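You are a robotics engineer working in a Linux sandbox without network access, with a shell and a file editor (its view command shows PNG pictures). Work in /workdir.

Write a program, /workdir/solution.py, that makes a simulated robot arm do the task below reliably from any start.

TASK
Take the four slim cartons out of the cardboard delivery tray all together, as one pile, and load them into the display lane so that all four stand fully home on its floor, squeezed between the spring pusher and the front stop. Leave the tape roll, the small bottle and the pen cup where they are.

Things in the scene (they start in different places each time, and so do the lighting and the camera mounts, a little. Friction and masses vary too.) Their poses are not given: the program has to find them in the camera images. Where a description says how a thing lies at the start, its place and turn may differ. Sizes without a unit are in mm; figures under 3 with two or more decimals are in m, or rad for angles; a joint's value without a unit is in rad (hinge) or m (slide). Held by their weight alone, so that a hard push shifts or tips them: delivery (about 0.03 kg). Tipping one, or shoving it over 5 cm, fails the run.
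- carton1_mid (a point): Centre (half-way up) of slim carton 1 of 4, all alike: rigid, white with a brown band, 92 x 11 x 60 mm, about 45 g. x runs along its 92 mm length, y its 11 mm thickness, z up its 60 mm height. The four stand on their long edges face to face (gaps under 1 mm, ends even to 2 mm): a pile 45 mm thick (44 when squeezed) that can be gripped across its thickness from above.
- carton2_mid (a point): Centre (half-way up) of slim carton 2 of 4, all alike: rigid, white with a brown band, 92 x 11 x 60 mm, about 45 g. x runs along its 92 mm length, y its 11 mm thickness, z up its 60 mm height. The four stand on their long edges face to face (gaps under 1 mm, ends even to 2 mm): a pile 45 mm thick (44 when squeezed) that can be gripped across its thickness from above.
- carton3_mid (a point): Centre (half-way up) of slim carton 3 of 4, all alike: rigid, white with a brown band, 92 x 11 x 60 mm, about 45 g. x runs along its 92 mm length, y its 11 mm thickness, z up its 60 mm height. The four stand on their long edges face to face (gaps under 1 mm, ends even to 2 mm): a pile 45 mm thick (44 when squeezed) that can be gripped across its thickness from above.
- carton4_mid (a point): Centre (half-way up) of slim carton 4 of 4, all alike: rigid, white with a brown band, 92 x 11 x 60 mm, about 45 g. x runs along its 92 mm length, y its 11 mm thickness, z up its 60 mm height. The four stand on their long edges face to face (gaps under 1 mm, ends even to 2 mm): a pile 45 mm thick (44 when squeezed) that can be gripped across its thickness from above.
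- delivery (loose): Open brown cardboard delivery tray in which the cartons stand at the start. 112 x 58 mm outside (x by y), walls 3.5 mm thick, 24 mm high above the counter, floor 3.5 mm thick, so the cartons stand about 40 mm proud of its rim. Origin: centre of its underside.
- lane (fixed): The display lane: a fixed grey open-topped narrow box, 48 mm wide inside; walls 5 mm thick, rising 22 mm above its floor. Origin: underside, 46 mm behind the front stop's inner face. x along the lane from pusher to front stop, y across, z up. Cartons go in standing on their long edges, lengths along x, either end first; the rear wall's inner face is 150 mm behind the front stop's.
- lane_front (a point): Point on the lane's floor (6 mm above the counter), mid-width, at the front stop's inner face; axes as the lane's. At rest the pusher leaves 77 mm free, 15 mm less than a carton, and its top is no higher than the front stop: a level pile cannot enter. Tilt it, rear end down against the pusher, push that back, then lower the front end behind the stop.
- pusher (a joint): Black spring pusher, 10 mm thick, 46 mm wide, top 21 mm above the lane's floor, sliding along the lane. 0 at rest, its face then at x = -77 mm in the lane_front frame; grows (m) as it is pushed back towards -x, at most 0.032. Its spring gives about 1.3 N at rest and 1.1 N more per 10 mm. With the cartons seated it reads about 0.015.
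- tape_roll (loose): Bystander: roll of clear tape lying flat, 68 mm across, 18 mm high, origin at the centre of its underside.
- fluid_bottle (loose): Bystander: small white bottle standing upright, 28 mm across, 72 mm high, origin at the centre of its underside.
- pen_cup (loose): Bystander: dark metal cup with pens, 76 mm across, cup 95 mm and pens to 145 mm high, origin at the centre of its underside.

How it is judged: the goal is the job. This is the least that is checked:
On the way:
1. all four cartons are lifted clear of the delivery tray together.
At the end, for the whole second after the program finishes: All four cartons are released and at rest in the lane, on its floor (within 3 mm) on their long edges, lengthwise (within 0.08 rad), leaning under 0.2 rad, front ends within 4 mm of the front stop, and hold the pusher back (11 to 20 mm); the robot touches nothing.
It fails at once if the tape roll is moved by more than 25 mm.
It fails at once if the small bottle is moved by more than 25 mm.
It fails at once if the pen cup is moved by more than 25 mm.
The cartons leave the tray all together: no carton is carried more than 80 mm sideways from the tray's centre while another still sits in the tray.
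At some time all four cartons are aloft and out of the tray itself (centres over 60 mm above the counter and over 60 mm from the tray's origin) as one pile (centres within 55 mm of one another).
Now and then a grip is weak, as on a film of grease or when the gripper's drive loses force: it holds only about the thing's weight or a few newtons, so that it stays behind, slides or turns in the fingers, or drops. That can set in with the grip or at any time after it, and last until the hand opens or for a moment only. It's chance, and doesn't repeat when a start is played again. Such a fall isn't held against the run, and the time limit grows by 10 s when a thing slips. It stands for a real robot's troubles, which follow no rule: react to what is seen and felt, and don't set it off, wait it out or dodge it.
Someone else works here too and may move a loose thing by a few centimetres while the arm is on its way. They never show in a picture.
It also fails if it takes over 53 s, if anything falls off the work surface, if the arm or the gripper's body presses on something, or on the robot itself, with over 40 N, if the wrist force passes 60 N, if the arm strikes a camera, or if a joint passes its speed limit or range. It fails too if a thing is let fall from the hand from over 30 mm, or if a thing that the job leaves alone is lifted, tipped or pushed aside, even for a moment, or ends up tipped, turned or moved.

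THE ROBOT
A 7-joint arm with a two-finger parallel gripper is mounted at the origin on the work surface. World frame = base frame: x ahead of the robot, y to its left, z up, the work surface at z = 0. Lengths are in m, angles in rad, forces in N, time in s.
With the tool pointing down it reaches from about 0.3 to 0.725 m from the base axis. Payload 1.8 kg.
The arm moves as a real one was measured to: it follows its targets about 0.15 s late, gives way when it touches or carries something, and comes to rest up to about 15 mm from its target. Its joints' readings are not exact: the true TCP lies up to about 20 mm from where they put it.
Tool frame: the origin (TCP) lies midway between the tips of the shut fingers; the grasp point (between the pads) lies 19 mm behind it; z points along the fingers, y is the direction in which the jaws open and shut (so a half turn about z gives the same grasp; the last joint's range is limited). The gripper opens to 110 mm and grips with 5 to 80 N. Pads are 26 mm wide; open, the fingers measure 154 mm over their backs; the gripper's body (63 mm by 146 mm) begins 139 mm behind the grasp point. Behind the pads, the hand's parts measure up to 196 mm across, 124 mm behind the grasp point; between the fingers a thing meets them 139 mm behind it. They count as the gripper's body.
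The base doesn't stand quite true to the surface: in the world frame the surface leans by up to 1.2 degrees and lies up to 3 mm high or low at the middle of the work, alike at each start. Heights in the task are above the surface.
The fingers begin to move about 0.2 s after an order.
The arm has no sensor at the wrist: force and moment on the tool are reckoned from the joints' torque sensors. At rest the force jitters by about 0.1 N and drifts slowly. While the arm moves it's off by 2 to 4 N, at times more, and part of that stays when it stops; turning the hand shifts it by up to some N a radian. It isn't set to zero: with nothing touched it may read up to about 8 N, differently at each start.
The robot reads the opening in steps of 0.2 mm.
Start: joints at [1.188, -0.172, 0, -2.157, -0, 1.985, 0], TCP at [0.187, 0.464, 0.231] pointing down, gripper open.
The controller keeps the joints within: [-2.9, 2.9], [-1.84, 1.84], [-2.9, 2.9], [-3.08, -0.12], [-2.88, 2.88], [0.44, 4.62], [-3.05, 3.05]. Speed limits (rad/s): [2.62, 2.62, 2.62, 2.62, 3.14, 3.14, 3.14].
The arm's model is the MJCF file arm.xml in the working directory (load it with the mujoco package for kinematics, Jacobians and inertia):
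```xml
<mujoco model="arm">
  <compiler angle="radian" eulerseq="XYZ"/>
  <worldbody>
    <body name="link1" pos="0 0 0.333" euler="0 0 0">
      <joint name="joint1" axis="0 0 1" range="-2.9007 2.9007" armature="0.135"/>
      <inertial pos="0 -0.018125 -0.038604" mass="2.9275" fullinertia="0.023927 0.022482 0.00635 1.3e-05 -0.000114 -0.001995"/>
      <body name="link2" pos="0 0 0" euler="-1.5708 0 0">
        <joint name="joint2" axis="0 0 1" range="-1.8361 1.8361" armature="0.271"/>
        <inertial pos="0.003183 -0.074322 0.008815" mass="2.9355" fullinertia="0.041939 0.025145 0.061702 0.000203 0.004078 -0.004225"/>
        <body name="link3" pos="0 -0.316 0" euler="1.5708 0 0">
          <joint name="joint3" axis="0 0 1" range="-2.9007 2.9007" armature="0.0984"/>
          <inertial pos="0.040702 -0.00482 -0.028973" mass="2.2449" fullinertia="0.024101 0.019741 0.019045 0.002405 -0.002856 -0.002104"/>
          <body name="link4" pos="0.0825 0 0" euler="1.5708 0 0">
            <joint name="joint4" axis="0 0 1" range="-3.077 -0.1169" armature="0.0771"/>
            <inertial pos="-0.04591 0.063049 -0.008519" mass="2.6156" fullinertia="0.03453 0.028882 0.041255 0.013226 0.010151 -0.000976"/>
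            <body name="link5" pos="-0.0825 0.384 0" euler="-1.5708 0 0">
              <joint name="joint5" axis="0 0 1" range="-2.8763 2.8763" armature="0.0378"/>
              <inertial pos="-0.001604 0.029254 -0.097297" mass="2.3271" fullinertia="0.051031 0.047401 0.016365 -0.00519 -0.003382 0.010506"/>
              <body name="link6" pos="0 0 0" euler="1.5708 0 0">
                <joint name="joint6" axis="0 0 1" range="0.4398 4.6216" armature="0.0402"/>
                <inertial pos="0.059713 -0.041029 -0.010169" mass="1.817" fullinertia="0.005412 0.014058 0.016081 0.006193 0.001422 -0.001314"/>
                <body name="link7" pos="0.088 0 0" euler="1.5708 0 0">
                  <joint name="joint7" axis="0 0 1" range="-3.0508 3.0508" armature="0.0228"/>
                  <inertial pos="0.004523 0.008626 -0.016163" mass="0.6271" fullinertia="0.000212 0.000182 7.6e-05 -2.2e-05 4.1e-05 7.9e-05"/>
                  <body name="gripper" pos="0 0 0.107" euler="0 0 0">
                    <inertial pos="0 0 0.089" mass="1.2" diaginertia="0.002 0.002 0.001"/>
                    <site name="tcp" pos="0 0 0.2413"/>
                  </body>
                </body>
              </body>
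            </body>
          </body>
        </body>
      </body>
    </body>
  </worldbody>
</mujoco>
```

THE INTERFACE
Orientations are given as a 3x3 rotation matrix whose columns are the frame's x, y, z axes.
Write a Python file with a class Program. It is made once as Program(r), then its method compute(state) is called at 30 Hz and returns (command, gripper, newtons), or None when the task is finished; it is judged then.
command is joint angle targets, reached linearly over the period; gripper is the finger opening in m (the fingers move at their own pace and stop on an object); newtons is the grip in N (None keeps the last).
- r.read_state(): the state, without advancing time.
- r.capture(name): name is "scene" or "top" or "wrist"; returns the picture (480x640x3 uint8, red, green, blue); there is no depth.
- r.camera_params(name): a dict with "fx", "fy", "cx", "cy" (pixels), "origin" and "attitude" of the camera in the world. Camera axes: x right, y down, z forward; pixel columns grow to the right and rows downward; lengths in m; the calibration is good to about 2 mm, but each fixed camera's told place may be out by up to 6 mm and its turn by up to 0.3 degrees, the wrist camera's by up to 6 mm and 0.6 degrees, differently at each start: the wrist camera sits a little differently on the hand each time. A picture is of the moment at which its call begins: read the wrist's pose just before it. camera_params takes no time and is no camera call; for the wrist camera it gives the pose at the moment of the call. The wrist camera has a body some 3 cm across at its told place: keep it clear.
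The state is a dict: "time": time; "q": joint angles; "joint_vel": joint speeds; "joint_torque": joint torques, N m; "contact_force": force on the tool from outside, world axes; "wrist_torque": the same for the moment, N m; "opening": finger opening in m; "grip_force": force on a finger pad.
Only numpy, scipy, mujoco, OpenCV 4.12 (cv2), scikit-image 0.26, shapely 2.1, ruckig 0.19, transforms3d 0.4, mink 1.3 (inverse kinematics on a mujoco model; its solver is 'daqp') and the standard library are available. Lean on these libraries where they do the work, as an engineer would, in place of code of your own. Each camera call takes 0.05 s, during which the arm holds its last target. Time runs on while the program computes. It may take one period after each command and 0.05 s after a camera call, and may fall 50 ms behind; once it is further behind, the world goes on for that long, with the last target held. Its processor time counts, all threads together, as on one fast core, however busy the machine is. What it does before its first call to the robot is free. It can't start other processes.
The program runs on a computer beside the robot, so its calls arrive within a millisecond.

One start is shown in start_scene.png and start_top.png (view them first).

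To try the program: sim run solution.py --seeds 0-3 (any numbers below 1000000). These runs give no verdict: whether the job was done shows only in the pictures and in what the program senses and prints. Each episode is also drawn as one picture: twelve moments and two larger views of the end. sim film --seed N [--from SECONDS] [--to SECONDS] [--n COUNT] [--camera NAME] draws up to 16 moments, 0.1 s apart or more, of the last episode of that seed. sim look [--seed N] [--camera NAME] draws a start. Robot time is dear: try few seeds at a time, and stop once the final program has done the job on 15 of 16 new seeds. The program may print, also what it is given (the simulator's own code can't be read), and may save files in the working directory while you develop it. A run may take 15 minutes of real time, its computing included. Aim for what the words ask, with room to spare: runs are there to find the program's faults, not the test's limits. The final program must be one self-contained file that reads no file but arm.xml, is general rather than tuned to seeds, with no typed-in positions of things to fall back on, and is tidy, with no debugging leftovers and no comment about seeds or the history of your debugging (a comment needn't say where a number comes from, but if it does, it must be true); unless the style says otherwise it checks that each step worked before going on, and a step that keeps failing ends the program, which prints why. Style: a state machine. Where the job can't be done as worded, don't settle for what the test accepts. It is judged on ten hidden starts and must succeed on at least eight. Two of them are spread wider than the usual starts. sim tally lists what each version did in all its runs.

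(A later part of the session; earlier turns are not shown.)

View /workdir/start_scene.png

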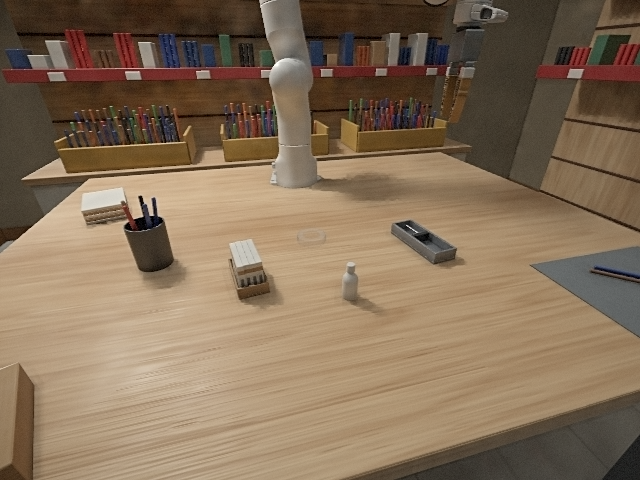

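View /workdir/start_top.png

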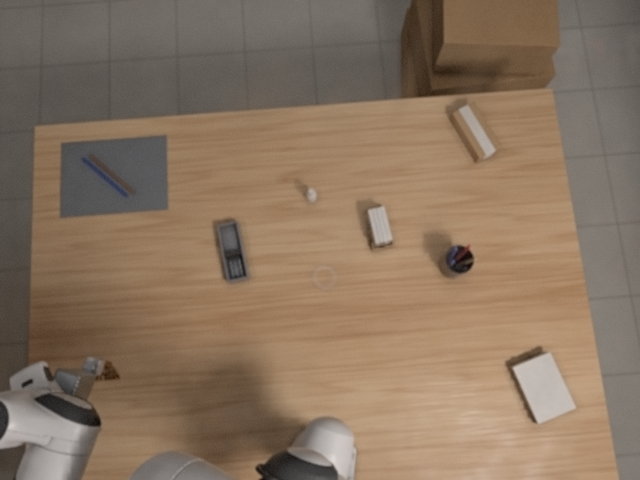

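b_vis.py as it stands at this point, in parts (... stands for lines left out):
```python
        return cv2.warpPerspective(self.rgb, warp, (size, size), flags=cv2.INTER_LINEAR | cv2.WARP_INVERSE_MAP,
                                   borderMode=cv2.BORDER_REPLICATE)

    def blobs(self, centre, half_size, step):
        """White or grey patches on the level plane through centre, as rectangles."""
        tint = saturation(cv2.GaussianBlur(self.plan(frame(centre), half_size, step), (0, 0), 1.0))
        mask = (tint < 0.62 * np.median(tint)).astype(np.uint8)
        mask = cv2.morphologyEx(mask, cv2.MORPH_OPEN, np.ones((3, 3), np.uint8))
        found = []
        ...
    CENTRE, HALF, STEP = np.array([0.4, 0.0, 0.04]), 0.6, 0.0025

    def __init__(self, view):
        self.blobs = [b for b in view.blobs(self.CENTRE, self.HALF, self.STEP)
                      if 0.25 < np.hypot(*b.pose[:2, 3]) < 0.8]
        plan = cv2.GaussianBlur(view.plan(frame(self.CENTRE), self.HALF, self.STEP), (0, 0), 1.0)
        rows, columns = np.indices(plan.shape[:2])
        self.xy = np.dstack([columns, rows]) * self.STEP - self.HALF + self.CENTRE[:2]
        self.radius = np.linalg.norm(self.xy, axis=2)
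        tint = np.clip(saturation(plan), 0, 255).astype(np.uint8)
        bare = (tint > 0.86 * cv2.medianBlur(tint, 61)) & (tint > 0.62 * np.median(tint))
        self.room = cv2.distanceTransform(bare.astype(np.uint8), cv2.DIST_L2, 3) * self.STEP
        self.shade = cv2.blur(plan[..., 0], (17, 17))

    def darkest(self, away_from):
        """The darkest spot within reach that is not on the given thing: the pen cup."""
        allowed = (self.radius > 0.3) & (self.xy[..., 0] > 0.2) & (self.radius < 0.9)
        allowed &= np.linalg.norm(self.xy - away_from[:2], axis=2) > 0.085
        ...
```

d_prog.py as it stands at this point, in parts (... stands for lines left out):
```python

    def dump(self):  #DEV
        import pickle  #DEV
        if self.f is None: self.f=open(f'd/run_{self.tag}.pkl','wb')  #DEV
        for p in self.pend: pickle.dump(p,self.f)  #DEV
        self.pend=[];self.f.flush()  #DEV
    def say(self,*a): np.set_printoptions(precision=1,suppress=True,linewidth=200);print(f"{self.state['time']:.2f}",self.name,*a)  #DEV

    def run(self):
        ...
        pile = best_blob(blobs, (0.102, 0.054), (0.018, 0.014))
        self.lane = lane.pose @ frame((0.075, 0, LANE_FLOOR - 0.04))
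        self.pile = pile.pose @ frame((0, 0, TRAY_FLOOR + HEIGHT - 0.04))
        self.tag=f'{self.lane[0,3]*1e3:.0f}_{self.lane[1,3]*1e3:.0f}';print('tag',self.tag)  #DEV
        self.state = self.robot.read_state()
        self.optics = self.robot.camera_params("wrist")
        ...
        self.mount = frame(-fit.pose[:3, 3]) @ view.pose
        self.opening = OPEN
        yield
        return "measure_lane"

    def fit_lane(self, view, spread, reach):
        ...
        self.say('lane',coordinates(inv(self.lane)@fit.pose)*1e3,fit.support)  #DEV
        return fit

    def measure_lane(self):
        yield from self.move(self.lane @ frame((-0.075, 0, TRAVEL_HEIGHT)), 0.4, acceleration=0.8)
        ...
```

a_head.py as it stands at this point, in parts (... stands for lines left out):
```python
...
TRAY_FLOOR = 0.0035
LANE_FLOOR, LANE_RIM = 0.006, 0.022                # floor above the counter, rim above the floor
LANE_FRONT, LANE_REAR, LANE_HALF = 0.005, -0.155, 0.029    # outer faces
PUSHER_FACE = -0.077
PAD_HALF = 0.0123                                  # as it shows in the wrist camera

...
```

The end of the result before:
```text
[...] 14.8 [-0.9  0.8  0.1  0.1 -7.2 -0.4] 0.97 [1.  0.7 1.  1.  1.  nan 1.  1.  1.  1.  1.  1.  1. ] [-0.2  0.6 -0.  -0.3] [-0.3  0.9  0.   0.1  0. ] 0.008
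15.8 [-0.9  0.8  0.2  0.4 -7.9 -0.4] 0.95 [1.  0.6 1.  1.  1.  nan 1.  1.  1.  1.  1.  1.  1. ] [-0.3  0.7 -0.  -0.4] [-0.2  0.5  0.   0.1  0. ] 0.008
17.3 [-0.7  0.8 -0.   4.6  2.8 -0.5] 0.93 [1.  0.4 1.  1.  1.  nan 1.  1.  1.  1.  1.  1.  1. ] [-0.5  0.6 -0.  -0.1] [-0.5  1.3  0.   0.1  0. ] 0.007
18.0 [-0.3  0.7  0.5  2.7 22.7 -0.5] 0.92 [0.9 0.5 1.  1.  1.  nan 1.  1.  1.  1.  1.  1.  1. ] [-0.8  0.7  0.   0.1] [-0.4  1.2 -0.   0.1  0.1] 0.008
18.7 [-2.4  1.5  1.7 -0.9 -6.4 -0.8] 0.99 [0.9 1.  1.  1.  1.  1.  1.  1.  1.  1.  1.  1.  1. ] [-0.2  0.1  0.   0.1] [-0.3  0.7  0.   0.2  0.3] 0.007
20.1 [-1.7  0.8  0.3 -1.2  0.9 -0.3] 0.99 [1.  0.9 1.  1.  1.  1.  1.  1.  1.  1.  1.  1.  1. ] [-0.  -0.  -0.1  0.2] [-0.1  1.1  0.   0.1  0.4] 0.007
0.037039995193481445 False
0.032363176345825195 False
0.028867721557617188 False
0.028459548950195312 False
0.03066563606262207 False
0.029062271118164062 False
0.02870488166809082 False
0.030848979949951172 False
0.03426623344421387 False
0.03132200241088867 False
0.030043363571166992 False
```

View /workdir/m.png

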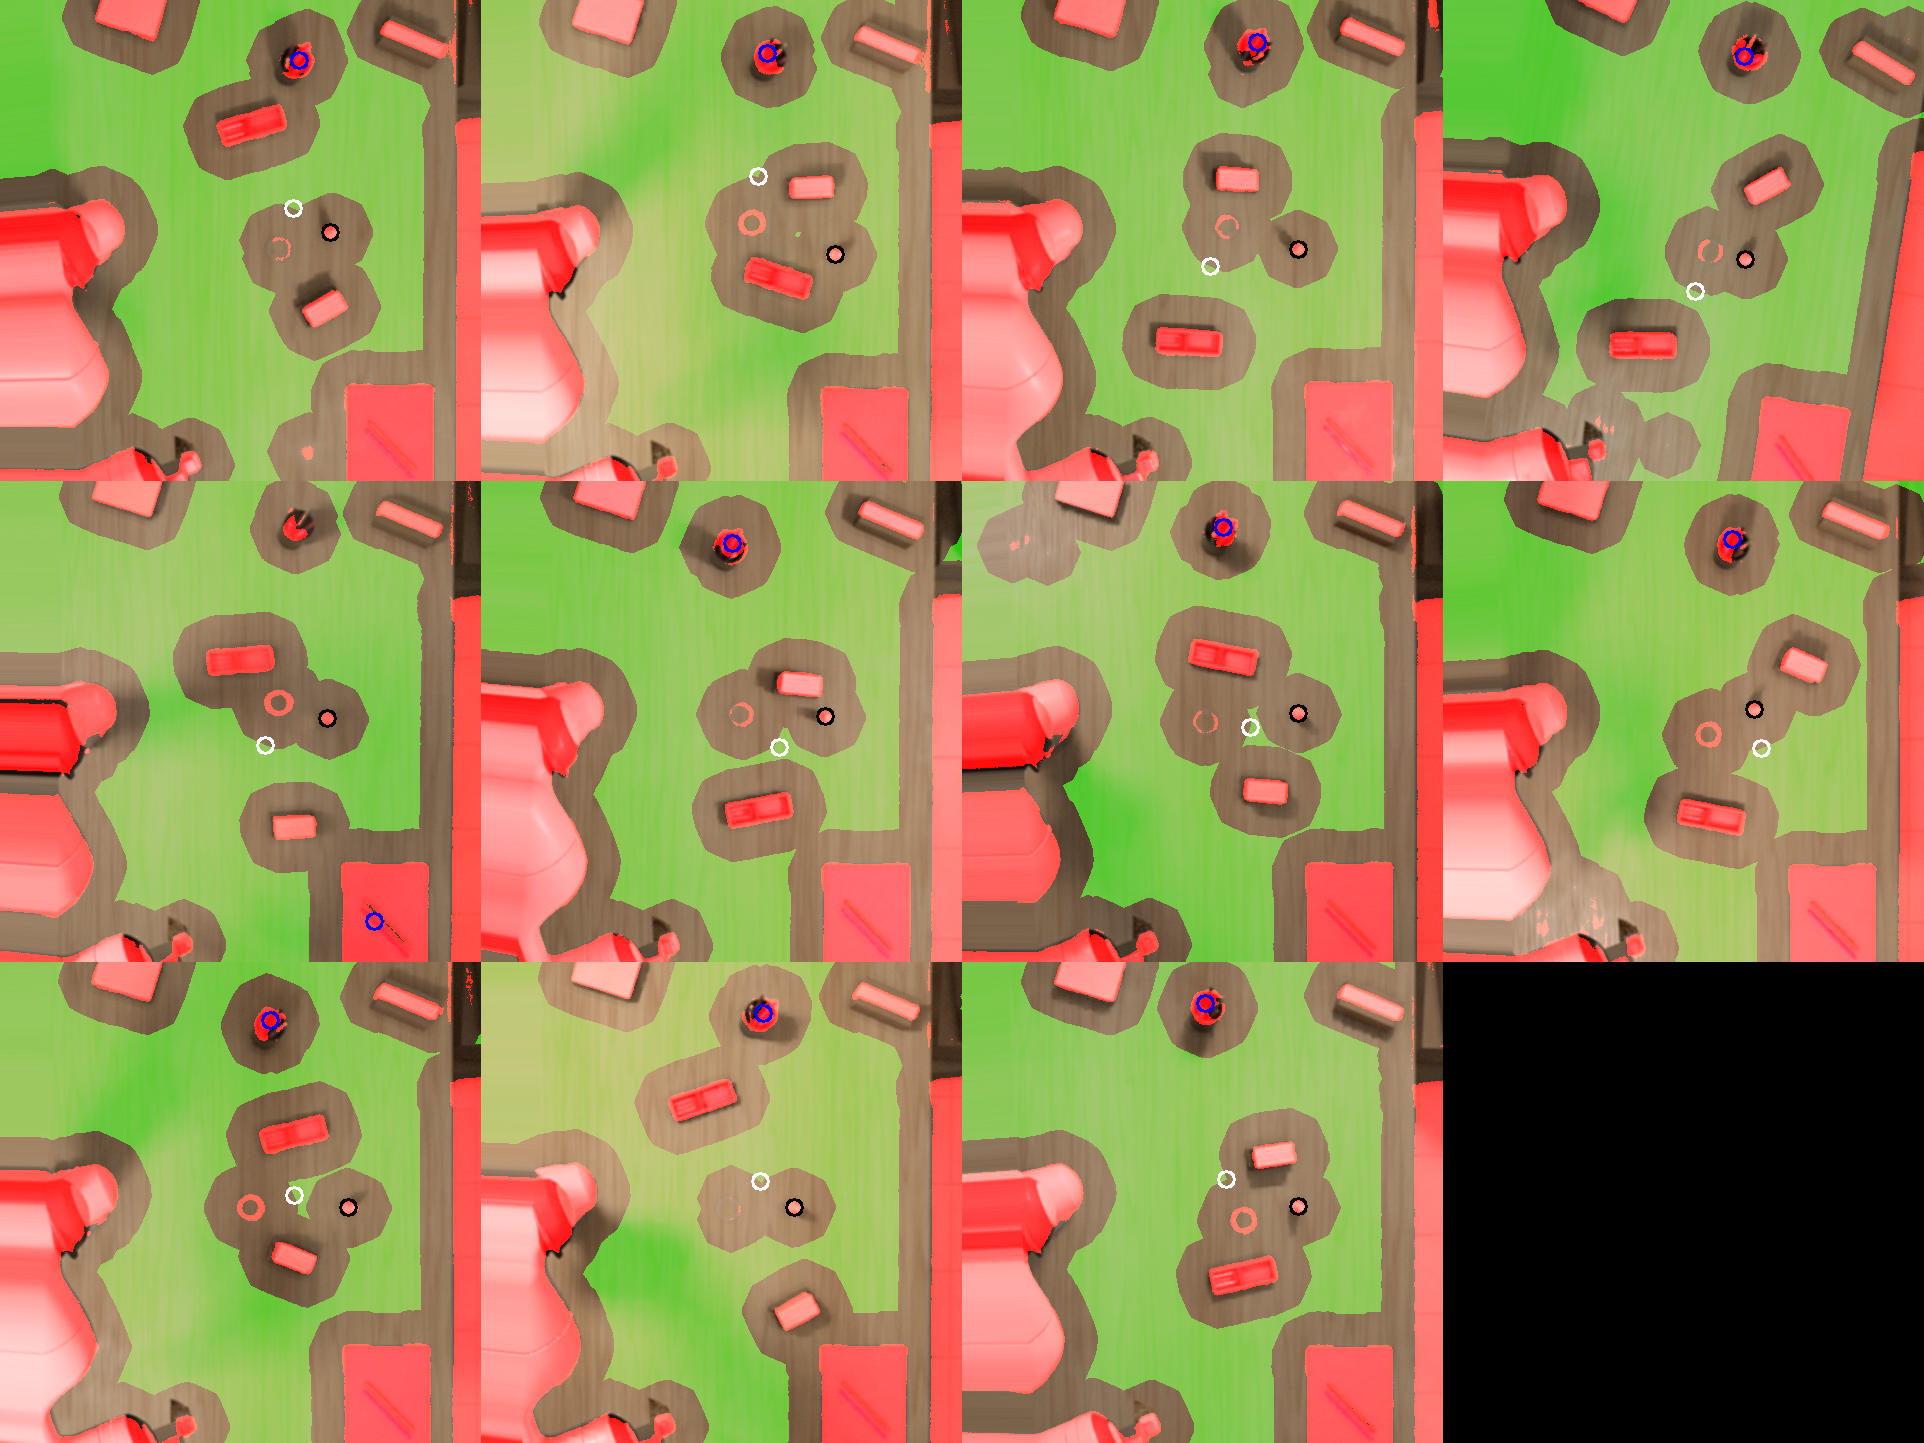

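```bash
cd /workdir; python - <<'E'
s=open('b_vis.py').read()
s=s.replace('def blobs(self, centre, half_size, step):','def blobs(self, centre, half_size, step, level=0.62):').replace('tint < 0.62 * np.median(tint)).astype','tint < level * np.median(tint)).astype')
s=s.replace('''"""White or grey patches on the level plane through centre, as rectangles."""''','''"""Patches of the horizontal plane through centre whose saturation is under level times
        the wood's, as rectangles."""''')
s=s.replace('''[b for b in view.blobs(self.CENTRE, self.HALF, self.STEP)
                      if''','''[b for level in (0.62, 0.45) for b in view.blobs(self.CENTRE, self.HALF, self.STEP, level)
                      if''').replace('tint > 0.86','tint > 0.89')
s=s.replace("self.shade = cv2.blur(plan[..., 0], (17, 17))","red = plan[..., 0].copy()\n        self.shade = cv2.blur(red, (17, 17)) / (cv2.medianBlur(red, 61) + 1.0)")
s=s.replace("The darkest spot within reach that is not on the given thing: the pen cup.","The spot within reach, off the given thing, that is darkest for its surroundings.")
open('b_vis.py','w').write(s)
E
cat > d_prog.py <<'E'

# ---------------------------------------------------------------------------- task

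TIME_LIMIT, SLIP_BONUS = 53.0, 10.0
TRIES = 5                # visits to any one state
FIRM, LIGHT = 50.0, 5.0  # grip forces
GRIP_DEPTH = 0.030       # fingertips below the pile's top
OPEN = 0.066
TILT = 0.30              # of the pile as it enters the lane
ENTRY_X = PUSHER_FACE + 0.008    # of the pile's rear lower edge as it goes down
ENTRY_Z = 0.009
FRONT_GAP = 0.006        # between pile and front stop as the front end is lowered
WATCH_PERIOD = 0.3       # between looks at the pile in the hand
PILE_SEEN = 0.62         # least pile_score that counts as the whole pile


def pile_by_edge(end, x, z, tilt=0.0):
    """The pile in the lane's frame, its front raised by tilt and the lower edge of one end
    (1 front, -1 rear) at x, z."""
    return frame((x, 0, z), pitch=-tilt) @ frame((-end * LENGTH / 2, 0, HEIGHT))


def lower_edge(pile, end):
    return transform(pile, (end * LENGTH / 2, 0, -HEIGHT))


def raised(T, height):
    return frame((0, 0, height)) @ T


def distance(a, b):
    """The furthest that a corner of the pile moves between two poses."""
    return np.linalg.norm(transform(a, PILE_HULL) - transform(b, PILE_HULL), axis=1).max()


class Slipped(Exception):
    """The pile is no longer held as it was gripped."""


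class Failed(Exception):
    """The job cannot go on."""


class Program:
    """A state machine. Each state is a generator that yields once per control period and
    returns the name of the next state.

    survey > measure_lane > find_pile > grasp > lift > carry > align > enter > push > level
    > seat > release > verify. A slip leads to set_down and from there back to find_pile; an
    obstacle in the lane leads to withdraw and from there back to align.
    """

    def __init__(self, robot):
        self.robot = robot
        self.arm = Arm()
        self.state = robot.read_state()
        self.arm.start(self.state)
        self.optics = robot.camera_params("wrist")
        self.opening, self.grip_force = self.state["opening"], FIRM
        self.deadline = TIME_LIMIT - 1.5
        self.mount = None       # wrist camera in the hand's frame
        self.counter = None
        self.tall = []          # bystanders to pass over: place, radius, height
        self.lane = self.pile = self.tray = None    # in the world as the joint readings put it
        self.held = None        # Fit of the pile in the hand's frame while it is being carried
        self.last_look = 0.0
        self.name, self.interrupted = "survey", None
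        self.machine = self.run()
        self.f=None;self.pend=[];self.tag='x'  #DEV

    def compute(self, state):
        self.state = state
        if next(self.machine, "finished"):
            self.dump()  #DEV
            return None
        self.state = self.robot.read_state()
        c=self.arm.command(self.state);self.pend.append(('s',self.name,self.state,c,self.arm.wanted));self.dump();return (c,*self.fault())  #DEV
        return self.arm.command(self.state), self.opening, self.grip_force

    def fault(self): return self.opening,self.grip_force  #DEV
    def dump(self):  #DEV
        import pickle  #DEV
        if self.f is None: self.f=open(f'd/run_{self.tag}.pkl','wb')  #DEV
        for p in self.pend: pickle.dump(p[:3]+({k:p[3][k] for k in p[3] if k!='channels'},) if p[0]=='v' else p,self.f)  #DEV
        self.pend=[];self.f.flush()  #DEV
    def say(self,*a): np.set_printoptions(precision=1,suppress=True,linewidth=200);print(f"{self.state['time']:.2f}",self.name,*a)  #DEV
    def run(self):
        visits = defaultdict(int)
        try:
            while self.name != "done":
                visits[self.name] += 1
                if visits[self.name] > TRIES:
                    raise Failed("this step keeps failing")
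                try:
                    self.name = yield from getattr(self, self.name)()
                except Slipped as slip:
                    print(f"slip during {self.name}: {slip}")
                    self.say()  #DEV
                    self.deadline = TIME_LIMIT + SLIP_BONUS - 1.5
                    self.interrupted, self.name = self.name, "set_down"
            print("done: the four cartons stand in the lane")
        except Failed as reason:
            print(f"stopped in {self.name}: {reason}")

    # ------------------------------------------------------------------ moving

    def hand(self):
        return self.arm.hand(self.state["q"])

    def tick(self):
        yield
        if self.state["time"] > self.deadline:
            raise Failed("out of time")
        if self.held and self.name != "set_down":
            self.watch_grip()

    def wait(self, seconds):
        end = self.state["time"] + seconds
        while self.state["time"] < end:
            yield from self.tick()

    def move(self, pose, speed, limit=20.0, blend=0.0):
        """Move the hand to a pose, or to within blend of it. If something pushes back by more
        than limit on the way, stop there and return False."""
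        travel = pose[:3, 3] - self.hand()[:3, 3]
        against = -travel / max(np.linalg.norm(travel), 1e-6)
        before = self.state["contact_force"]
        self.arm.aim(pose, speed, np.clip(3 * speed, 0.25, 0.8))
        peak=0  #DEV
        while self.arm.moving() and np.linalg.norm(pose[:3, 3] - self.hand()[:3, 3]) >= blend:
            yield from self.tick()
            peak=max(peak,(self.state["contact_force"] - before) @ against)  #DEV
            if (self.state["contact_force"] - before) @ against > limit:
                self.arm.aim(self.hand(), max(speed, 0.05), 1.5)
                self.say('blocked',coordinates(inv(pose)@self.hand())*1e3)  #DEV
                return False
        if limit<20: self.say(f'peak {peak:.1f}/{limit}',coordinates(inv(pose)@self.hand())*1e3)  #DEV
        return True

    def settle(self):
        """Give the hand a moment to close in on its goal."""
        goal, end = frame(self.arm.goal[:3], *self.arm.goal[3:]), self.state["time"] + 0.6
        yield from self.wait(0.1)
        while self.state["time"] < end and distance(goal, self.hand()) > 0.0015:
            yield from self.tick()

    def travel(self, goal, speed):
        """Move to a pose, lifting the hand and its load over what stands in the way."""
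        start = self.hand()
        way = LineString([start[:2, 3], goal[:2, 3]])
        clear = max([0.030] + [top for place, radius, top in self.tall if way.distance(Point(place)) < radius + 0.1])
        load = HEIGHT - self.held.pose[2, 3] + 0.01 if self.held else 0.0
        least = self.lane[2, 3] - LANE_FLOOR + clear + load + 0.012
        stops = [raised(T, least - T[2, 3]) for T in (start, goal) if T[2, 3] < least and way.length > 0.04]
        for stop in stops + [goal]:
            if not (yield from self.move(stop, speed, blend=0.0 if stop is goal else 0.008)):
                raise Failed("the hand ran into something")
        yield from self.settle()

    def open_hand(self):
        self.held, self.opening = None, OPEN
        end = self.state["time"] + 1.5
        while self.state["opening"] < OPEN - 0.008:
            if self.state["time"] > end:
                raise Failed("the hand does not open")
            yield from self.tick()

    def hand_for(self, pile_in_lane):
        return self.lane @ pile_in_lane @ inv(self.held.pose)

    def level_pose(self, position, yaw):
        """A pose parallel to the counter, either way round, whichever is nearer to the lane's."""
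        turn = (yaw - coordinates(self.lane)[3] + np.pi / 2) % np.pi - np.pi / 2
        pose = self.lane @ frame(yaw=turn)
        pose[:3, 3] = position
        return pose

    # ------------------------------------------------------------------ seeing

    def look(self, fingers_above=0.0):
        self.state = self.robot.read_state()
        self.last_look = self.state["time"]
        hand = self.hand()
        view = View(self.robot.capture("wrist"), self.optics, hand @ self.mount)
        view.hide(hand, BODY_HULL, 8)
        for side in (1, -1):
            view.hide(hand, finger_hull(self.state["opening"], side, fingers_above), 2)
        view.hand=hand;self.pend.append(('v',self.name,self.state,view.__dict__))  #DEV
        return view

    def fit_held(self, view, guess, offsets, slack=1.0):
        """The pile between the pads, in the hand's frame. It can only slide and pitch there."""
        hand = self.hand()
        spread = [0.003 * slack, 0.002, 0.003 * slack, 0.002, 0.004 * slack ** 2, 0.005]
        fit = view.fit(whiteness, pile_edges(), hand @ guess, spread, round(3 + 2 * slack), offsets)
        return fit._replace(pose=inv(hand) @ fit.pose)

    def watch_grip(self):
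        """Raise Slipped if the fingers or the camera show that the grip is failing."""
        if self.state["opening"] < PILE_WIDTH - 0.007:
            raise Slipped("the fingers have closed further")
        if self.state["grip_force"] < 0.4 * self.grip_force:
            raise Slipped("the grip has lost its force")
        if self.state["time"] - self.last_look < WATCH_PERIOD:
            return
        for _ in range(2):
            fit = self.fit_held(self.look(GRIP_DEPTH), self.held.pose, self.held.offsets, 2.0)
            moved = distance(fit.pose, self.held.pose) + np.abs(fit.offsets - self.held.offsets).max() / 2
            self.worst=np.maximum(getattr(self,'worst',0),[moved*1e3,100-100*pile_score(fit)])  #DEV
            if pile_score(fit) > PILE_SEEN and moved < 0.0045:
                return
            self.say('watch',pile_score(fit),moved,coordinates(fit.pose)*1e3,fit.support)  #DEV
        raise Slipped("the pile has moved in the fingers")

    def refit_lane(self, view, pile):
        """Correct the lane's pose from the parts of its outline that the pile leaves in sight."""
        view.hide(pile, PILE_HULL)
        edges = lane_edges((inv(self.lane) @ view.pose)[:3, 3])
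        fit = view.fit(greyness, edges, self.lane, [0.002, 0.002, 0.0003, 0.001, 0.001, 0.004], 8)
        self.say('lane',coordinates(inv(self.lane)@fit.pose)*1e3,fit.support)  #DEV
        if not (fit.support[:2] > 0.5).any():
            return False
        self.lane = fit.pose
        return True

    def held_in_lane(self):
        """Where the held pile is in the lane's frame, by a fresh look; None if the lane isn't seen."""
        view = self.look()
        pile = self.hand() @ self.held.pose
        seen = self.refit_lane(view, pile)
        self.say('   rel',coordinates(inv(self.lane)@pile@frame((LENGTH/2,0,-HEIGHT)))*1e3,self.state['contact_force'])  #DEV
        return inv(self.lane) @ pile if seen else None

    def over_lane(self, pose):
        x, y, _ = (inv(self.lane) @ pose)[:3, 3]
        return LANE_REAR < x < 0.03 and abs(y) < 0.025

    def locate_pile(self, view):
        """The pile near where it was last seen: standing free, or anyhow in or on the lane."""
        def best(guesses, tilt_spread):
            spread = [0.01, 0.01, 0.015, 0.005, tilt_spread, 0.1]
            return max((view.fit(whiteness, pile_edges(), g, spread, 6, widening=0.03) for g in guesses),
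                       key=pile_score, default=None)

        in_lane = self.over_lane(self.pile)
        fit = best([self.pile], 0.1 if in_lane else 0.005)
        if pile_score(fit) < 0.85:
            top = np.r_[self.pile[:2, 3], self.lane[2, 3] + HEIGHT]
            blob = best_blob(view.blobs(top, 0.14, 0.001), (0.098, 0.050), (0.022, 0.018))
            if blob:
                middle = self.level_pose(blob.pose[:3, 3], coordinates(blob.pose)[3])
                fit = best([middle @ frame((0, y, 0)) for y in (0, -0.004, 0.004)], 0.005)
            elif in_lane:
                rests = ((0, 0), (0, TILT / 2), (0, TILT), (LANE_RIM, 0))
                fit = best([self.lane @ pile_by_edge(-1, x, z, tilt)
                            for x in np.arange(-0.125, -0.06, 0.007) for z, tilt in rests], 0.1)
        self.say('locate',round(pile_score(fit),2),coordinates(fit.pose)*1e3,fit.support,fit.offsets*1e3)  #DEV
        return fit if pile_score(fit) > PILE_SEEN else None

    # ------------------------------------------------------------------ states

    def survey(self):
        """Find things with the top camera, and the wrist camera's true place from the fingertips."""
        yield from self.tick()
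        self.counter = Counter(View(self.robot.capture("top"), self.robot.camera_params("top")))
        lane = best_blob(self.counter.blobs, (0.162, 0.061), (0.020, 0.014))
        pile = best_blob(self.counter.blobs, (0.101, 0.054), (0.018, 0.014))
        if lane is None or pile is None:
            print("the top camera does not show both the lane and the pile")
            return "survey"
        self.lane = raised(lane.pose, LANE_FLOOR - lane.pose[2, 3]) @ frame((-LANE_MIDDLE, 0, 0))
        self.pile = raised(pile.pose, TRAY_FLOOR + HEIGHT - pile.pose[2, 3])
        self.tag=f'{self.lane[0,3]*1e3:.0f}_{self.lane[1,3]*1e3:.0f}';print('tag',self.tag);self.f=None  #DEV
        bottle = best_blob(self.counter.blobs, (0.031, 0.024), (0.014, 0.012))
        self.tall = [(self.counter.darkest(lane.pose[:3, 3]), 0.05, 0.145),
                     (bottle.pose[:2, 3], 0.014, 0.072) if bottle else ((0, 0), np.inf, 0.072)]

        view = View(self.robot.capture("wrist"), self.robot.camera_params("wrist"))
        view.pose = inv(self.hand()) @ view.pose
        edges, shifts = finger_edges(self.state["opening"]), (-0.005, 0, 0.005)
        fit = max((view.fit(saturation, edges, frame((x, y, 0)), [0.004] * 6, 5) for x in shifts for y in shifts),
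                  key=lambda f: f.support.sum())
        self.say(coordinates(fit.pose)*1e3,fit.support)  #DEV
        if fit.support.mean() < 0.55:
            print("the wrist camera does not show the fingertips")
            return "survey"
        self.mount = frame(-fit.pose[:3, 3]) @ view.pose
        self.opening = OPEN
        self.state = self.robot.read_state()
        yield from self.tick()
        return "measure_lane"

    def measure_lane(self):
        """Measure the empty lane from above and tell its front from its rear."""
        yield from self.travel(self.lane @ frame((LANE_MIDDLE, 0, 0.13)), 0.4)
        view = self.look()
        blobs = view.blobs(transform(self.lane, (LANE_MIDDLE, 0, LANE_RIM)), 0.14, 0.001)
        blob = best_blob(blobs, (0.162, 0.060), (0.022, 0.018))
        guess = self.lane if blob is None else blob.pose @ frame((-LANE_MIDDLE, 0, -LANE_RIM))
        edges = lane_edges((inv(guess) @ view.pose)[:3, 3])
        fit = view.fit(greyness, edges, guess, [0.01, 0.01, 0.015, 0.015, 0.015, 0.1], 10)
        self.say(coordinates(fit.pose)*1e3,fit.support)  #DEV
        if not (fit.support > 0.6).all():
            self.lane = guess
            return "measure_lane"
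        self.lane = fit.pose

        def stripes(x):
            patch = view.plan(self.lane @ frame((x, 0, 0.012)), 0.016, 0.0008).mean(axis=(1, 2))
            return np.abs(np.diff(patch, 2)).sum()

        self.say('stripes',stripes(LANE_MIDDLE + 0.047),stripes(LANE_MIDDLE - 0.047))  #DEV
        if stripes(LANE_MIDDLE + 0.047) > stripes(LANE_MIDDLE - 0.047):    # the pusher's rods are at the rear
            self.lane = self.lane @ frame((2 * LANE_MIDDLE, 0, 0), np.pi)
        self.pile = self.level_pose(self.pile[:3, 3] + [0, 0, self.lane[2, 3] - LANE_FLOOR], coordinates(self.pile)[3])
        return "find_pile"

    def find_pile(self):
        """Look from high up, then from just above the pile until the hand is centred on it."""
        above = self.level_pose(self.pile[:3, 3], coordinates(self.pile)[3])
        yield from self.travel(raised(above, 0.075), 0.35)
        for _ in range(4):
            fit = self.locate_pile(self.look())
            if fit is None:
                print("no pile of four standing cartons in sight")
                return "find_pile"
            self.pile = fit.pose
            hover = self.pile @ frame((0, 0, 0.02))
            if distance(hover, self.hand()) < 0.006:
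                return "grasp"
            yield from self.travel(hover, 0.2)
        return "find_pile"

    def grasp(self):
        """Go down around the pile, grip it, and see how it lies in the hand."""
        self.opening = OPEN
        lowered = yield from self.move(self.pile @ frame((0, 0, -GRIP_DEPTH)), 0.08, limit=7.0)
        if lowered:
            yield from self.settle()
            self.opening, self.grip_force = 0.0, FIRM
            yield from self.wait(0.7)
            guess = inv(self.hand()) @ self.pile
            guess = frame(guess[:3, 3] * [1, 0, 1], pitch=coordinates(guess)[4])
            fit = self.fit_held(self.look(GRIP_DEPTH), guess, np.zeros(4))
            self.say('held',coordinates(fit.pose)*1e3,fit.support,fit.offsets*1e3,self.state['opening'],self.state['grip_force'])  #DEV
            if abs(self.state["opening"] - PILE_WIDTH) < 0.005 and pile_score(fit) > PILE_SEEN:
                self.held, self.pile = fit, self.hand() @ fit.pose
                if self.tray is None:
                    self.tray = self.pile[:3, 3]
                x, _, z = lower_edge(inv(self.lane) @ self.pile, 1)
                return "level" if self.over_lane(self.pile) and x < 0.001 and z < LANE_RIM - 0.005 else "lift"
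        print("the pile is not in the hand")
        yield from self.open_hand()
        yield from self.move(raised(self.hand(), 0.06), 0.15)
        return "find_pile"

    def lift(self):
        """Lift the pile straight out; the grip is watched from here on."""
        if not (yield from self.move(self.hand() @ frame((0, 0, 0.042)), 0.1, limit=15.0)):
            raise Failed("the pile is stuck")
        self.last_look = 0.0
        self.watch_grip()
        return "carry"

    def carry(self):
        """Bring the pile, tilted, to where the camera sees the lane's front end past it."""
        yield from self.travel(self.hand_for(pile_by_edge(-1, ENTRY_X - 0.042, LANE_RIM + 0.014, TILT)), 0.22)
        if self.held_in_lane() is None:
            print("the lane is not in sight")
            return "carry"
        return "align"

    def align(self):
        """Hold the pile's rear end just above the gap before the pusher, centred by sight."""
        goal = pile_by_edge(-1, ENTRY_X, LANE_RIM + 0.007, TILT)
        for _ in range(3):
            yield from self.move(self.hand_for(goal), 0.08)
            yield from self.settle()
            pile = self.held_in_lane()
            if pile is not None and max(abs(lower_edge(pile, end)[1]) for end in (1, -1)) < 0.0011:
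                return "enter"
        return "carry"

    def enter(self):
        """Lower the rear end between the walls."""
        if not (yield from self.move(self.hand_for(pile_by_edge(-1, ENTRY_X, ENTRY_Z, TILT)), 0.03, limit=6.0)):
            return "withdraw"
        pile = self.held_in_lane()
        return "push" if pile is not None and lower_edge(pile, -1)[2] < ENTRY_Z + 0.004 else "withdraw"

    def front_clearance(self):
        """How far behind the stop the pile's front must be for its foremost carton to pass."""
        return FRONT_GAP + max(self.held.offsets.max() - 0.001, 0.0)

    def push(self):
        """Push the pusher back until the front end is behind the stop."""
        goal = pile_by_edge(1, -self.front_clearance(), ENTRY_Z + LENGTH * np.sin(TILT), TILT)
        for _ in range(3):
            if not (yield from self.move(self.hand_for(goal), 0.04, limit=12.0)):
                break
            yield from self.wait(0.15)
            pile = self.held_in_lane()
            if pile is not None and lower_edge(pile, 1)[0] < 0.003 - self.front_clearance():
                return "level"
        return "withdraw"

    def level(self):
        """Lower the front end behind the stop."""
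        if not (yield from self.move(self.hand_for(pile_by_edge(1, -self.front_clearance(), 0.005)), 0.04, limit=12.0)):
            return "withdraw"
        pile = self.held_in_lane()
        return "seat" if pile is not None and lower_edge(pile, 1)[2] < 0.012 else "withdraw"

    def seat(self):
        """Go down until the floor is felt."""
        goal = self.hand_for(pile_by_edge(1, 0.002 - self.front_clearance(), -0.006))
        yield from self.move(goal, 0.012, limit=4.5)
        pile = self.held_in_lane()
        return "release" if pile is not None and lower_edge(pile, 1)[2] < 0.006 else "withdraw"

    def release(self):
        """Ease the grip while pressing down, so that the pile settles flat, then let go."""
        self.held, self.grip_force = None, LIGHT
        self.arm.aim(raised(self.hand(), -0.002), 0.02)
        yield from self.wait(0.5)
        yield from self.open_hand()
        yield from self.wait(0.2)
        return "verify"

    def verify(self):
        """From above, check that all four stand on the floor against the front stop."""
        yield from self.move(self.lane @ pile_by_edge(1, 0, 0) @ frame((0, 0, 0.04)), 0.12)
        yield from self.settle()
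        self.pile = self.lane @ pile_by_edge(1, 0, 0)
        for _ in range(2):
            view = self.look()
            fit = self.locate_pile(view)
            if fit is None:
                continue
            self.pile = fit.pose
            if self.refit_lane(view, fit.pose):
                pile = inv(self.lane) @ fit.pose
                front, rear = lower_edge(pile, 1), lower_edge(pile, -1)
                self.say('FINAL',front*1e3,rear*1e3,fit.offsets*1e3,'worst watch',self.worst)  #DEV
                if abs(front[0]) + np.abs(fit.offsets).max() < 0.004 and max(front[2], rear[2]) < 0.004:
                    return "done"
        print("the pile is not fully home")
        return "find_pile"

    def withdraw(self):
        """Take the pile back out of the lane for another try."""
        print("the pile did not go in")
        lowest = transform(inv(self.lane) @ self.hand() @ self.held.pose, PILE_HULL)[:, 2].min()
        yield from self.move(raised(self.hand(), max(LANE_RIM + 0.014 - lowest, 0.0)), 0.06)
        return "carry"

    def set_down(self):
        """After a slip: put down what is still in the hand, let go, and start again from the pile."""
        self.arm.aim(self.hand(), 0.2, 1.0)
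        still_held = self.state["opening"] > PILE_WIDTH - 0.007
        if still_held:
            view = self.look(GRIP_DEPTH)
            guesses = [frame((0, 0, -sunk), pitch=turn) @ self.held.pose
                       for sunk in (0, 0.008, 0.018) for turn in (0, -0.15, 0.15)]
            fit = max((self.fit_held(view, guess, self.held.offsets, 4.0) for guess in guesses), key=pile_score)
            self.say('refit',pile_score(fit),coordinates(fit.pose)*1e3,fit.offsets*1e3)  #DEV
            if pile_score(fit) > PILE_SEEN:
                self.held = fit
        pile = self.hand() @ self.held.pose
        if self.interrupted == "lift":
            rest = self.pile
        elif self.interrupted in ("enter", "push", "level", "seat", "withdraw"):
            rest = raised(pile, -max(transform(inv(self.lane) @ pile, PILE_HULL)[:, 2].min(), 0.0))
        else:
            spot = self.counter.bare_spot(pile[:3, 3], self.tray) if still_held else None
            place = pile[:2, 3] if spot is None else spot
            rest = self.level_pose(np.r_[place, self.lane[2, 3]], coordinates(pile)[3])
            rest = rest @ frame((0, 0, HEIGHT - LANE_FLOOR - (inv(self.lane) @ rest)[2, 3]))
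            if still_held:
                yield from self.travel(raised(rest @ inv(self.held.pose), 0.035), 0.2)
        if still_held:
            yield from self.move(raised(rest @ inv(self.held.pose), 0.004), 0.08, limit=6.0, blend=0.003)
            yield from self.move(raised(rest @ inv(self.held.pose), -0.005), 0.02, limit=4.0)
        self.pile = rest
        yield from self.open_hand()
        yield from self.move(raised(self.hand(), 0.045), 0.12, blend=0.005)
        return "find_pile"
E
sed -i 's/^PUSHER_FACE/LANE_MIDDLE = (LANE_FRONT + LANE_REAR) \/ 2\nPUSHER_FACE/' a_head.py
cat > mk.sh <<'E'
cat a_head.py b_vis.py c_arm.py d_prog.py > dev.py; grep -v '#DEV' dev.py > solution.py
E
sh mk.sh; sim run dev.py --seeds 2-5
```

```text
seed 2: ran (24.29 s, 0.06 s of it while the program computed)
  peaks (forces smoothed over 0.04 s; joint_speed as a share of its limit): {'wrist_N': 5.99, 'joint_speed': 0.49}
  printed:
    tag 501_-309
    0.03 survey [-2.3 -1.  -1.8 -3.5 -0.5 -2.6] [1.  1.  1.  0.9 1.  1. ]
    3.02 measure_lane [ 502.9 -324.6   16.9 -296.8  -14.5   -4.3] [1. 1. 1. 1.]
    3.02 measure_lane stripes 74.57723577235762 877.4146341463417
    5.17 find_pile locate 1.0 [ 611.4  165.6   71.2 -523.   -15.5   -1.6] [1. 1. 1. 1. 1. 1. 1. 1. 1. 1. 1. 1. 1.] [ 0.1  0.1  0.1 -0.2]
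    6.22 find_pile locate 1.0 [ 610.2  166.    71.4 -522.3  -16.2   -2.6] [1. 1. 1. 1. 1. 1. 1. 1. 1. 1. 1. 1. 1.] [ 0.1  0.1  0.1 -0.3]
    7.44 grasp peak 0.4/7.0 [ 0.   0.7 -0.2 -1.2  0.1  2.1]
    8.24 grasp held [-1.3  0.4 30.1  0.7 -0.7 -0. ] [1. 0. 1. 1. 1. 1. 1. 1. 1. 1. 1. 1. 1.] [ 0.1  0.1  0.1 -0.3] 0.04171 49.998205075717124
    9.31 lift peak 4.6/15.0 [-2.1 -2.9 -2.4  3.   5.3 -6.6]
    13.79 carry lane [-1.8  0.1  0.4 -0.   0.4  0. ] [1. 1. 1. 1.]
    13.79 carry    rel [ -20.7   -0.6   62.4   -1.5 -301.7    1.7] [-1.9 -1.9 -5.6]
    15.46 align lane [ 0.   0.7  0.  -2.   0.   0. ] [1.  0.9 nan nan]
    15.46 align    rel [  17.6   -1.    55.1   -0.8 -296.3    2.1] [-2.2 -0.8 -5. ]
    16.52 enter peak 2.4/6.0 [ 1.1 -0.8  0.1  0.1 -3.2 -2.4]
    16.52 enter lane [ 0.   0.3  0.  -0.2  0.  -0. ] [1.  0.9 nan nan]
    16.52 enter    rel [  19.9   -1.2   36.8    0.3 -303.2   -2.4] [-2.1 -1.3 -5.1]
    17.56 push peak 2.7/12.0 [ 3.1  0.3  1.2  2.7 -5.7 -0.4]
    17.73 push lane [-0.1 -0.3  0.  -0.   0.  -0. ] [ 1.  1.  1. nan]
    17.73 push    rel [  -3.2    0.7   38.6    2.9 -305.7   -1.2] [ 0.4 -2.4 -5.8]
    19.27 level peak 4.0/12.0 [ 2.7 -0.2  1.3 -0.2 -4.4 -2.2]
    19.27 level lane [-2.5  1.3 -0.1  6.1 -0.1 -0. ] [1. 1. 1. 0.]
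    19.27 level    rel [-0.7 -1.6  6.6 -6.3 -4.3 -2.2] [ 0.2 -1.8 -4.3]
    20.09 seat blocked [ 1.7 -0.9  6.4 -1.3 -3.  -2.4]
    20.09 seat lane [ 0.   0.1 -0.1  1.  -0.1 -0. ] [1. 1. 1. 0.]
    20.09 seat    rel [-2.3 -1.1  0.6 -2.2 -3.  -2.3] [-0.8 -0.4  1.2]
    22.94 verify locate 1.0 [ 456.9 -310.4   78.7 -302.6  -48.    -5.4] [1. 1. 1. 1. 1. 1. 1. 1. 1. 1. 1. 1. 1.] [ 0.1  0.  -0.  -0. ]
    22.94 verify lane [ 4.3 -1.5 -0.1 -3.5 -0.2 -0.1] [1. 1. 0. 1.]
    22.94 verify FINAL [ 0.7 -1.2  4. ] [-91.2  -0.5   0.9] [ 0.1  0.  -0.  -0. ] worst watch [ 1.4 11.1]
    done: the four cartons stand in the lane
seed 3: ran (20.63 s, 0.05 s of it while the program computed)
  peaks (forces smoothed over 0.04 s; joint_speed as a share of its limit): {'wrist_N': 8.16, 'joint_speed': 0.39}
  printed:
    tag 440_258
    0.03 survey [2.3 0.4 2.6 1.7 0.7 1.8] [0.9 1.  0.8 1.  1.  1. ]
    1.92 measure_lane [454.7 269.9  12.8  50.4 -15.1  -1.8] [1. 1. 1. 1.]
    1.92 measure_lane stripes 76.65040650406505 581.7154471544715
    3.90 find_pile locate 1.0 [ 492.  -153.6   72.2   56.6  -15.4   -2.7] [1. 1. 1. 1. 1. 1. 1. 1. 1. 1. 1. 1. 1.] [-1.   0.   0.2  0.8]
    4.92 find_pile locate 0.89 [ 491.4 -153.    71.9   58.6  -15.6   -3.5] [1.  0.1 1.  1.  1.  1.  1.  1.  1.  1.  1.  1.  1. ] [-1.   0.1  0.1  0.8]
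    6.17 grasp peak 0.7/7.0 [ 0.1 -0.8  0.1 -1.8 -1.4 -0.3]
    6.97 grasp held [-0.6  0.2 30.4  1.8  2.2 -0.3] [0.8 0.2 0.9 1.  1.  1.  1.  1.  1.  1.  1.  1.  1. ] [-0.9 -0.1  0.2  0.9] 0.04171 50.00039407374061
    8.03 lift peak 5.0/15.0 [-3.1  1.5 -1.7  0.3  7.   3. ]
    10.68 carry lane [-4.5  3.8  0.2  2.9  0.2 -0. ] [1. 1. 1. 1.]
    10.68 carry    rel [ -18.6   -4.1   61.8   -4.  -300.2   -1.2] [ 0.8 -1.4 -2.3]
    11.85 align lane [ 0.2 -0.5 -0.   2.7 -0.  -0. ] [1.  0.9 nan nan]
    11.85 align    rel [  18.5    1.1   55.3    1.6 -299.8   -1.6] [ 0.4 -1.2 -2.3]
    12.92 enter peak 1.0/6.0 [-0.1 -0.2 -0.1 -1.6 -0.4 -1.5]
    12.92 enter lane [-0.7  0.  -0.   1.3 -0.  -0. ] [1.  0.9 nan nan]
    12.92 enter    rel [  19.5   -0.3   36.1   -3.  -300.4   -1. ] [ 0.8 -1.6 -2.1]
    14.02 push peak 4.3/12.0 [ 3.1 -0.2  0.8 -2.5 -4.7  1.8]
    14.23 push lane [-0.1  0.4 -0.  -0.3 -0.   0. ] [ 1.  1.  1. nan]
    14.23 push    rel [  -3.1   -0.6   38.2   -2.2 -304.7    2.5] [ 4.8 -1.4 -1. ]
    15.72 level peak 2.6/12.0 [ 3.2 -1.6  0.9 -2.9 -2.7  2.3]
    15.72 level lane [ 2.2 -4.  -0.  -2.2 -0.   0. ] [1. 1. 1. 0.]
    15.72 level    rel [-5.   2.3  6.1 -0.8 -2.7  2.3] [ 6.9 -5.1 -1.2]
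    16.43 seat blocked [-0.3  2.1  6.  -2.2 -1.7  1.9]
    16.43 seat lane [-0.2 -0.2 -0.  -0.2  0.   0. ] [ 1.  1.  1. nan]
    16.43 seat    rel [-4.1  2.3  0.1 -1.9 -1.7  1.9] [ 3.1 -3.1  3.2]
    19.28 verify locate 1.0 [406.6 268.7  73.   49.6 -37.6  -2.9] [1. 1. 1. 1. 1. 1. 1. 1. 1. 1. 1. 1. 1.] [ 0.1  0.1  0.  -0.2]
    19.28 verify lane [ 1.8  0.3 -0.2 -2.4 -0.3 -0. ] [1.  1.  1.  0.2]
    19.28 verify FINAL [1.5 1.3 2. ] [-90.4   1.6  -0. ] [ 0.1  0.1  0.  -0.2] worst watch [ 1.1 17.3]
    done: the four cartons stand in the lane
seed 4: ran (21.29 s, 0.06 s of it while the program computed)
  peaks (forces smoothed over 0.04 s; joint_speed as a share of its limit): {'wrist_N': 5.38, 'joint_speed': 0.44}
  printed:
    tag 638_-121
    0.03 survey [ 3.6 -0.3 -3.4  3.   0.5 -0.6] [1.  1.  0.9 0.3 1.  1. ]
    2.56 measure_lane [ 658.7 -126.9   15.5 -294.8  -21.7    4. ] [1. 1. 1. 1.]
    2.56 measure_lane stripes 68.99999999999999 719.6747967479677
    3.94 find_pile locate 1.0 [ 532.6   93.4   71.3 -673.9  -19.    11.6] [1. 1. 1. 1. 1. 1. 1. 1. 1. 1. 1. 1. 1.] [-0.5 -0.1  0.2  0.4]
    4.96 find_pile locate 1.0 [ 531.3   93.8   69.8 -672.7  -19.2   11.6] [1. 1. 1. 1. 1. 1. 1. 1. 1. 1. 1. 1. 1.] [-0.5 -0.1  0.2  0.4]
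    6.21 grasp peak 1.7/7.0 [ 0.2  0.2  0.1  0.6 -0.4  0.6]
    7.01 grasp held [-0.9 -0.1 30.6  1.2 -0.7  0.1] [1. 1. 1. 1. 1. 1. 1. 1. 1. 1. 1. 1. 1.] [-0.5 -0.   0.1  0.4] 0.04171 49.99546557301073
    8.07 lift peak 4.4/15.0 [-1.5 -2.1 -1.5 -0.   2.5 -3.9]
    11.32 carry lane [-1.1  2.7  0.4  1.5  0.3  0. ] [1. 1. 1. 1.]
    11.32 carry    rel [ -21.3   -2.7   61.5   -1.7 -301.3    0.8] [-2.7  5.2 -3.2]
    12.53 align lane [-0.2 -0.5  0.  -1.4  0.   0. ] [ 1.  1. nan nan]
    12.53 align    rel [  18.8   -0.3   55.8    1.5 -298.6   -1.8] [-1.4  5.5 -3.5]
    13.59 enter peak 1.4/6.0 [ 0.   0.2  0.1 -1.7  1.   0.8]
    13.59 enter lane [-0.4  0.1 -0.   1.6 -0.  -0. ] [ 1.  1. nan nan]
    13.59 enter    rel [  19.3    0.    36.2   -3.4 -298.9    1.3] [-2.4  5.4 -3.5]
    14.66 push peak 4.1/12.0 [ 3.2 -0.5  1.  -1.4 -6.2  0.4]
    14.82 push lane [ 0.1  0.4  0.  -0.1  0.   0. ] [ 1.  1.  1. nan]
    14.82 push    rel [  -3.2   -1.    38.4   -1.3 -306.2    0.8] [ 1.7  4.6 -3.9]
    16.38 level peak 3.7/12.0 [ 2.1 -0.9  1.6 -0.4 -3.7 -0.2]
    16.38 level lane [-2.2 -2.2 -0.   1.7 -0.  -0. ] [ 1.  1.  1. nan]
    16.38 level    rel [-1.6  1.3  6.8 -2.1 -3.6 -0.2] [ 0.1  1.7 -2. ]
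    17.09 seat blocked [ 1.6  1.2  6.5 -2.1 -3.2 -0.2]
    17.09 seat lane [-0.3 -0.  -0.   0.9 -0.  -0. ] [ 1.  1.  1. nan]
    17.09 seat    rel [-2.   1.1  0.7 -3.  -3.2 -0.2] [-1.4  3.8  3.8]
    19.94 verify locate 1.0 [ 612.5 -111.5   75.9 -300.1  -55.8    3.9] [1. 1. 1. 1. 1. 1. 1. 1. 1. 1. 1. 1. 1.] [-0.1 -0.  -0.   0.1]
    19.94 verify lane [ 4.1 -0.5 -0.1 -2.9 -0.2 -0. ] [1. 1. 0. 1.]
    19.94 verify FINAL [0.6 1.4 2.9] [-91.3   2.   -0.3] [-0.1 -0.  -0.   0.1] worst watch [1.1 0. ]
    done: the four cartons stand in the lane
seed 5: stopped at 21.92 s: the program stopped with an error, or used up its computing time (21.92 s, 0.06 s of it while the program computed)
  peaks (forces smoothed over 0.04 s; joint_speed as a share of its limit): {'wrist_N': 3.74, 'joint_speed': 0.34}
  printed:
    Traceback (most recent call last):
      File "/workdir/dev.py", line 474, in compute
        c=self.arm.command(self.state);self.pend.append(('s',self.name,self.state,c,self.arm.wanted));self.dump();return (c,*self.fault())  #DEV
                                                                                                      ~~~~~~~~~^^
      File "/workdir/dev.py", line 481, in dump
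        for p in self.pend: pickle.dump(p[:3]+({k:p[3][k] for k in p[3] if k!='channels'},) if p[0]=='v' else p,self.f)  #DEV
                            ~~~~~~~~~~~^^^^^^^^^^^^^^^^^^^^^^^^^^^^^^^^^^^^^^^^^^^^^^^^^^^^^^^^^^^^^^^^^^^^^^^^^^^^^^^^
    OSError: [Errno 27] File too large
    tag 416_267
    0.03 survey [ 6.5 -1.1 -3.4 -1.6 -0.7 -1.1] [1.  1.  0.9 1.  1.  1. ]
    2.12 measure_lane [ 431.5  275.3   17.8 -157.6    7.6   38.1] [1.  1.  0.7 1. ]
    2.12 measure_lane stripes 97.42276422764212 1214.9674796747968
    4.21 find_pile locate 0.99 [ 590.5 -164.    71.7 -670.6   24.8   28.7] [1.  0.9 1.  1.  1.  1.  1.  1.  1.  1.  1.  1.  1. ] [ 0.4  0.4 -0.2 -0.6]
    5.26 find_pile locate 0.89 [ 589.4 -162.6   70.6 -668.5   24.    28.4] [1.  0.1 1.  1.  1.  1.  1.  1.  1.  1.  1.  1.  1. ] [ 0.3  0.4 -0.4 -0.2]
    6.51 grasp peak 0.6/7.0 [ 0.6 -0.9 -0.2 -1.  -0.8 -0.6]
    7.31 grasp held [-1.9  0.7 30.6  3.  -0.9  0. ] [1. 0. 1. 1. 1. 1. 1. 1. 1. 1. 1. 1. 1.] [ 0.1  0.4 -0.3 -0.2] 0.041904 49.96151817559621
    8.38 lift peak 5.2/15.0 [-3.   0.1 -1.9  0.8  6.6  0.4]
    12.89 carry lane [-0.   3.2 -0.  -0.4 -0.  -0. ] [0.5 0.9 0.  nan]
    12.89 carry    rel [ -23.1   -1.6   62.9    1.9 -301.3    2.3] [ 1.9 -3.4 -2. ]
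    14.12 align lane [-0.   0.  -0.   0.1 -0.  -0. ] [nan 0.7 nan nan]
    14.12 align    rel [  18.9   -0.    56.1    2.8 -299.8   -1.6] [ 2.1 -3.8 -1.6]
    15.19 enter peak 1.0/6.0 [ 0.4  0.4  0.1 -1.2 -0.6  0.3]
    15.19 enter lane [ 0.  -0.1 -0.   0.1 -0.   0. ] [nan 0.8 nan nan]
    15.19 enter    rel [  19.3    0.4   36.4   -1.4 -300.6    0.7] [ 0.4 -3.9 -1.2]
    16.26 push peak 2.8/12.0 [ 2.5  0.4  0.5 -2.3 -2.3  2.4]
    16.43 push lane [-1.4  0.2 -0.   0.4 -0.  -0. ] [nan 0.9 0.5 nan]
    16.43 push    rel [  -2.4    0.2   37.5   -2.7 -302.3    3.1] [ 3.1 -4.4 -1.8]
    16.86 push peak 0.9/12.0 [ 0.9  0.1  0.9 -3.8 -1.4  0.8]
    17.02 push lane [-2.3  0.  -0.   0.5 -0.  -0. ] [nan 1.  0.3 nan]
    17.02 push    rel [  -3.    -0.1   37.4   -4.6 -301.4    2. ] [ 3.1 -4.1 -0.9]
    17.52 push peak 0.6/12.0 [ 1.6  0.2  0.6 -1.7 -1.1  1.2]
    17.74 push lane [-1.8 -0.  -0.   0.2 -0.  -0. ] [nan 1.  0.3 nan]
    17.74 push    rel [  -2.8    0.1   37.3   -2.  -301.1    1.7] [ 3.3 -4.  -0.7]
    the pile did not go in
    20.07 carry lane [-4.4  0.2 -0.1  0.5 -0.  -0. ] [0.8 1.  1.  nan]
    20.07 carry    rel [ -20.1   -0.9   62.8    0.4 -298.    -1.1] [ 2.7 -3.7 -1. ]
    21.24 align lane [ 0.5 -0.2  0.   0.2  0.   0. ] [nan  1. nan nan]
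    21.24 align    rel [  18.3    1.    55.9    2.3 -300.6    1.6] [ 2.2 -4.4 -1.1]
seed 2 drawn, picture: /workdir/pics/film_21_2.png
seed 3 drawn, picture: /workdir/pics/film_21_3.png
seed 4 drawn, picture: /workdir/pics/film_21_4.png
seed 5 drawn, picture: /workdir/pics/film_21_5.png
4 run
```

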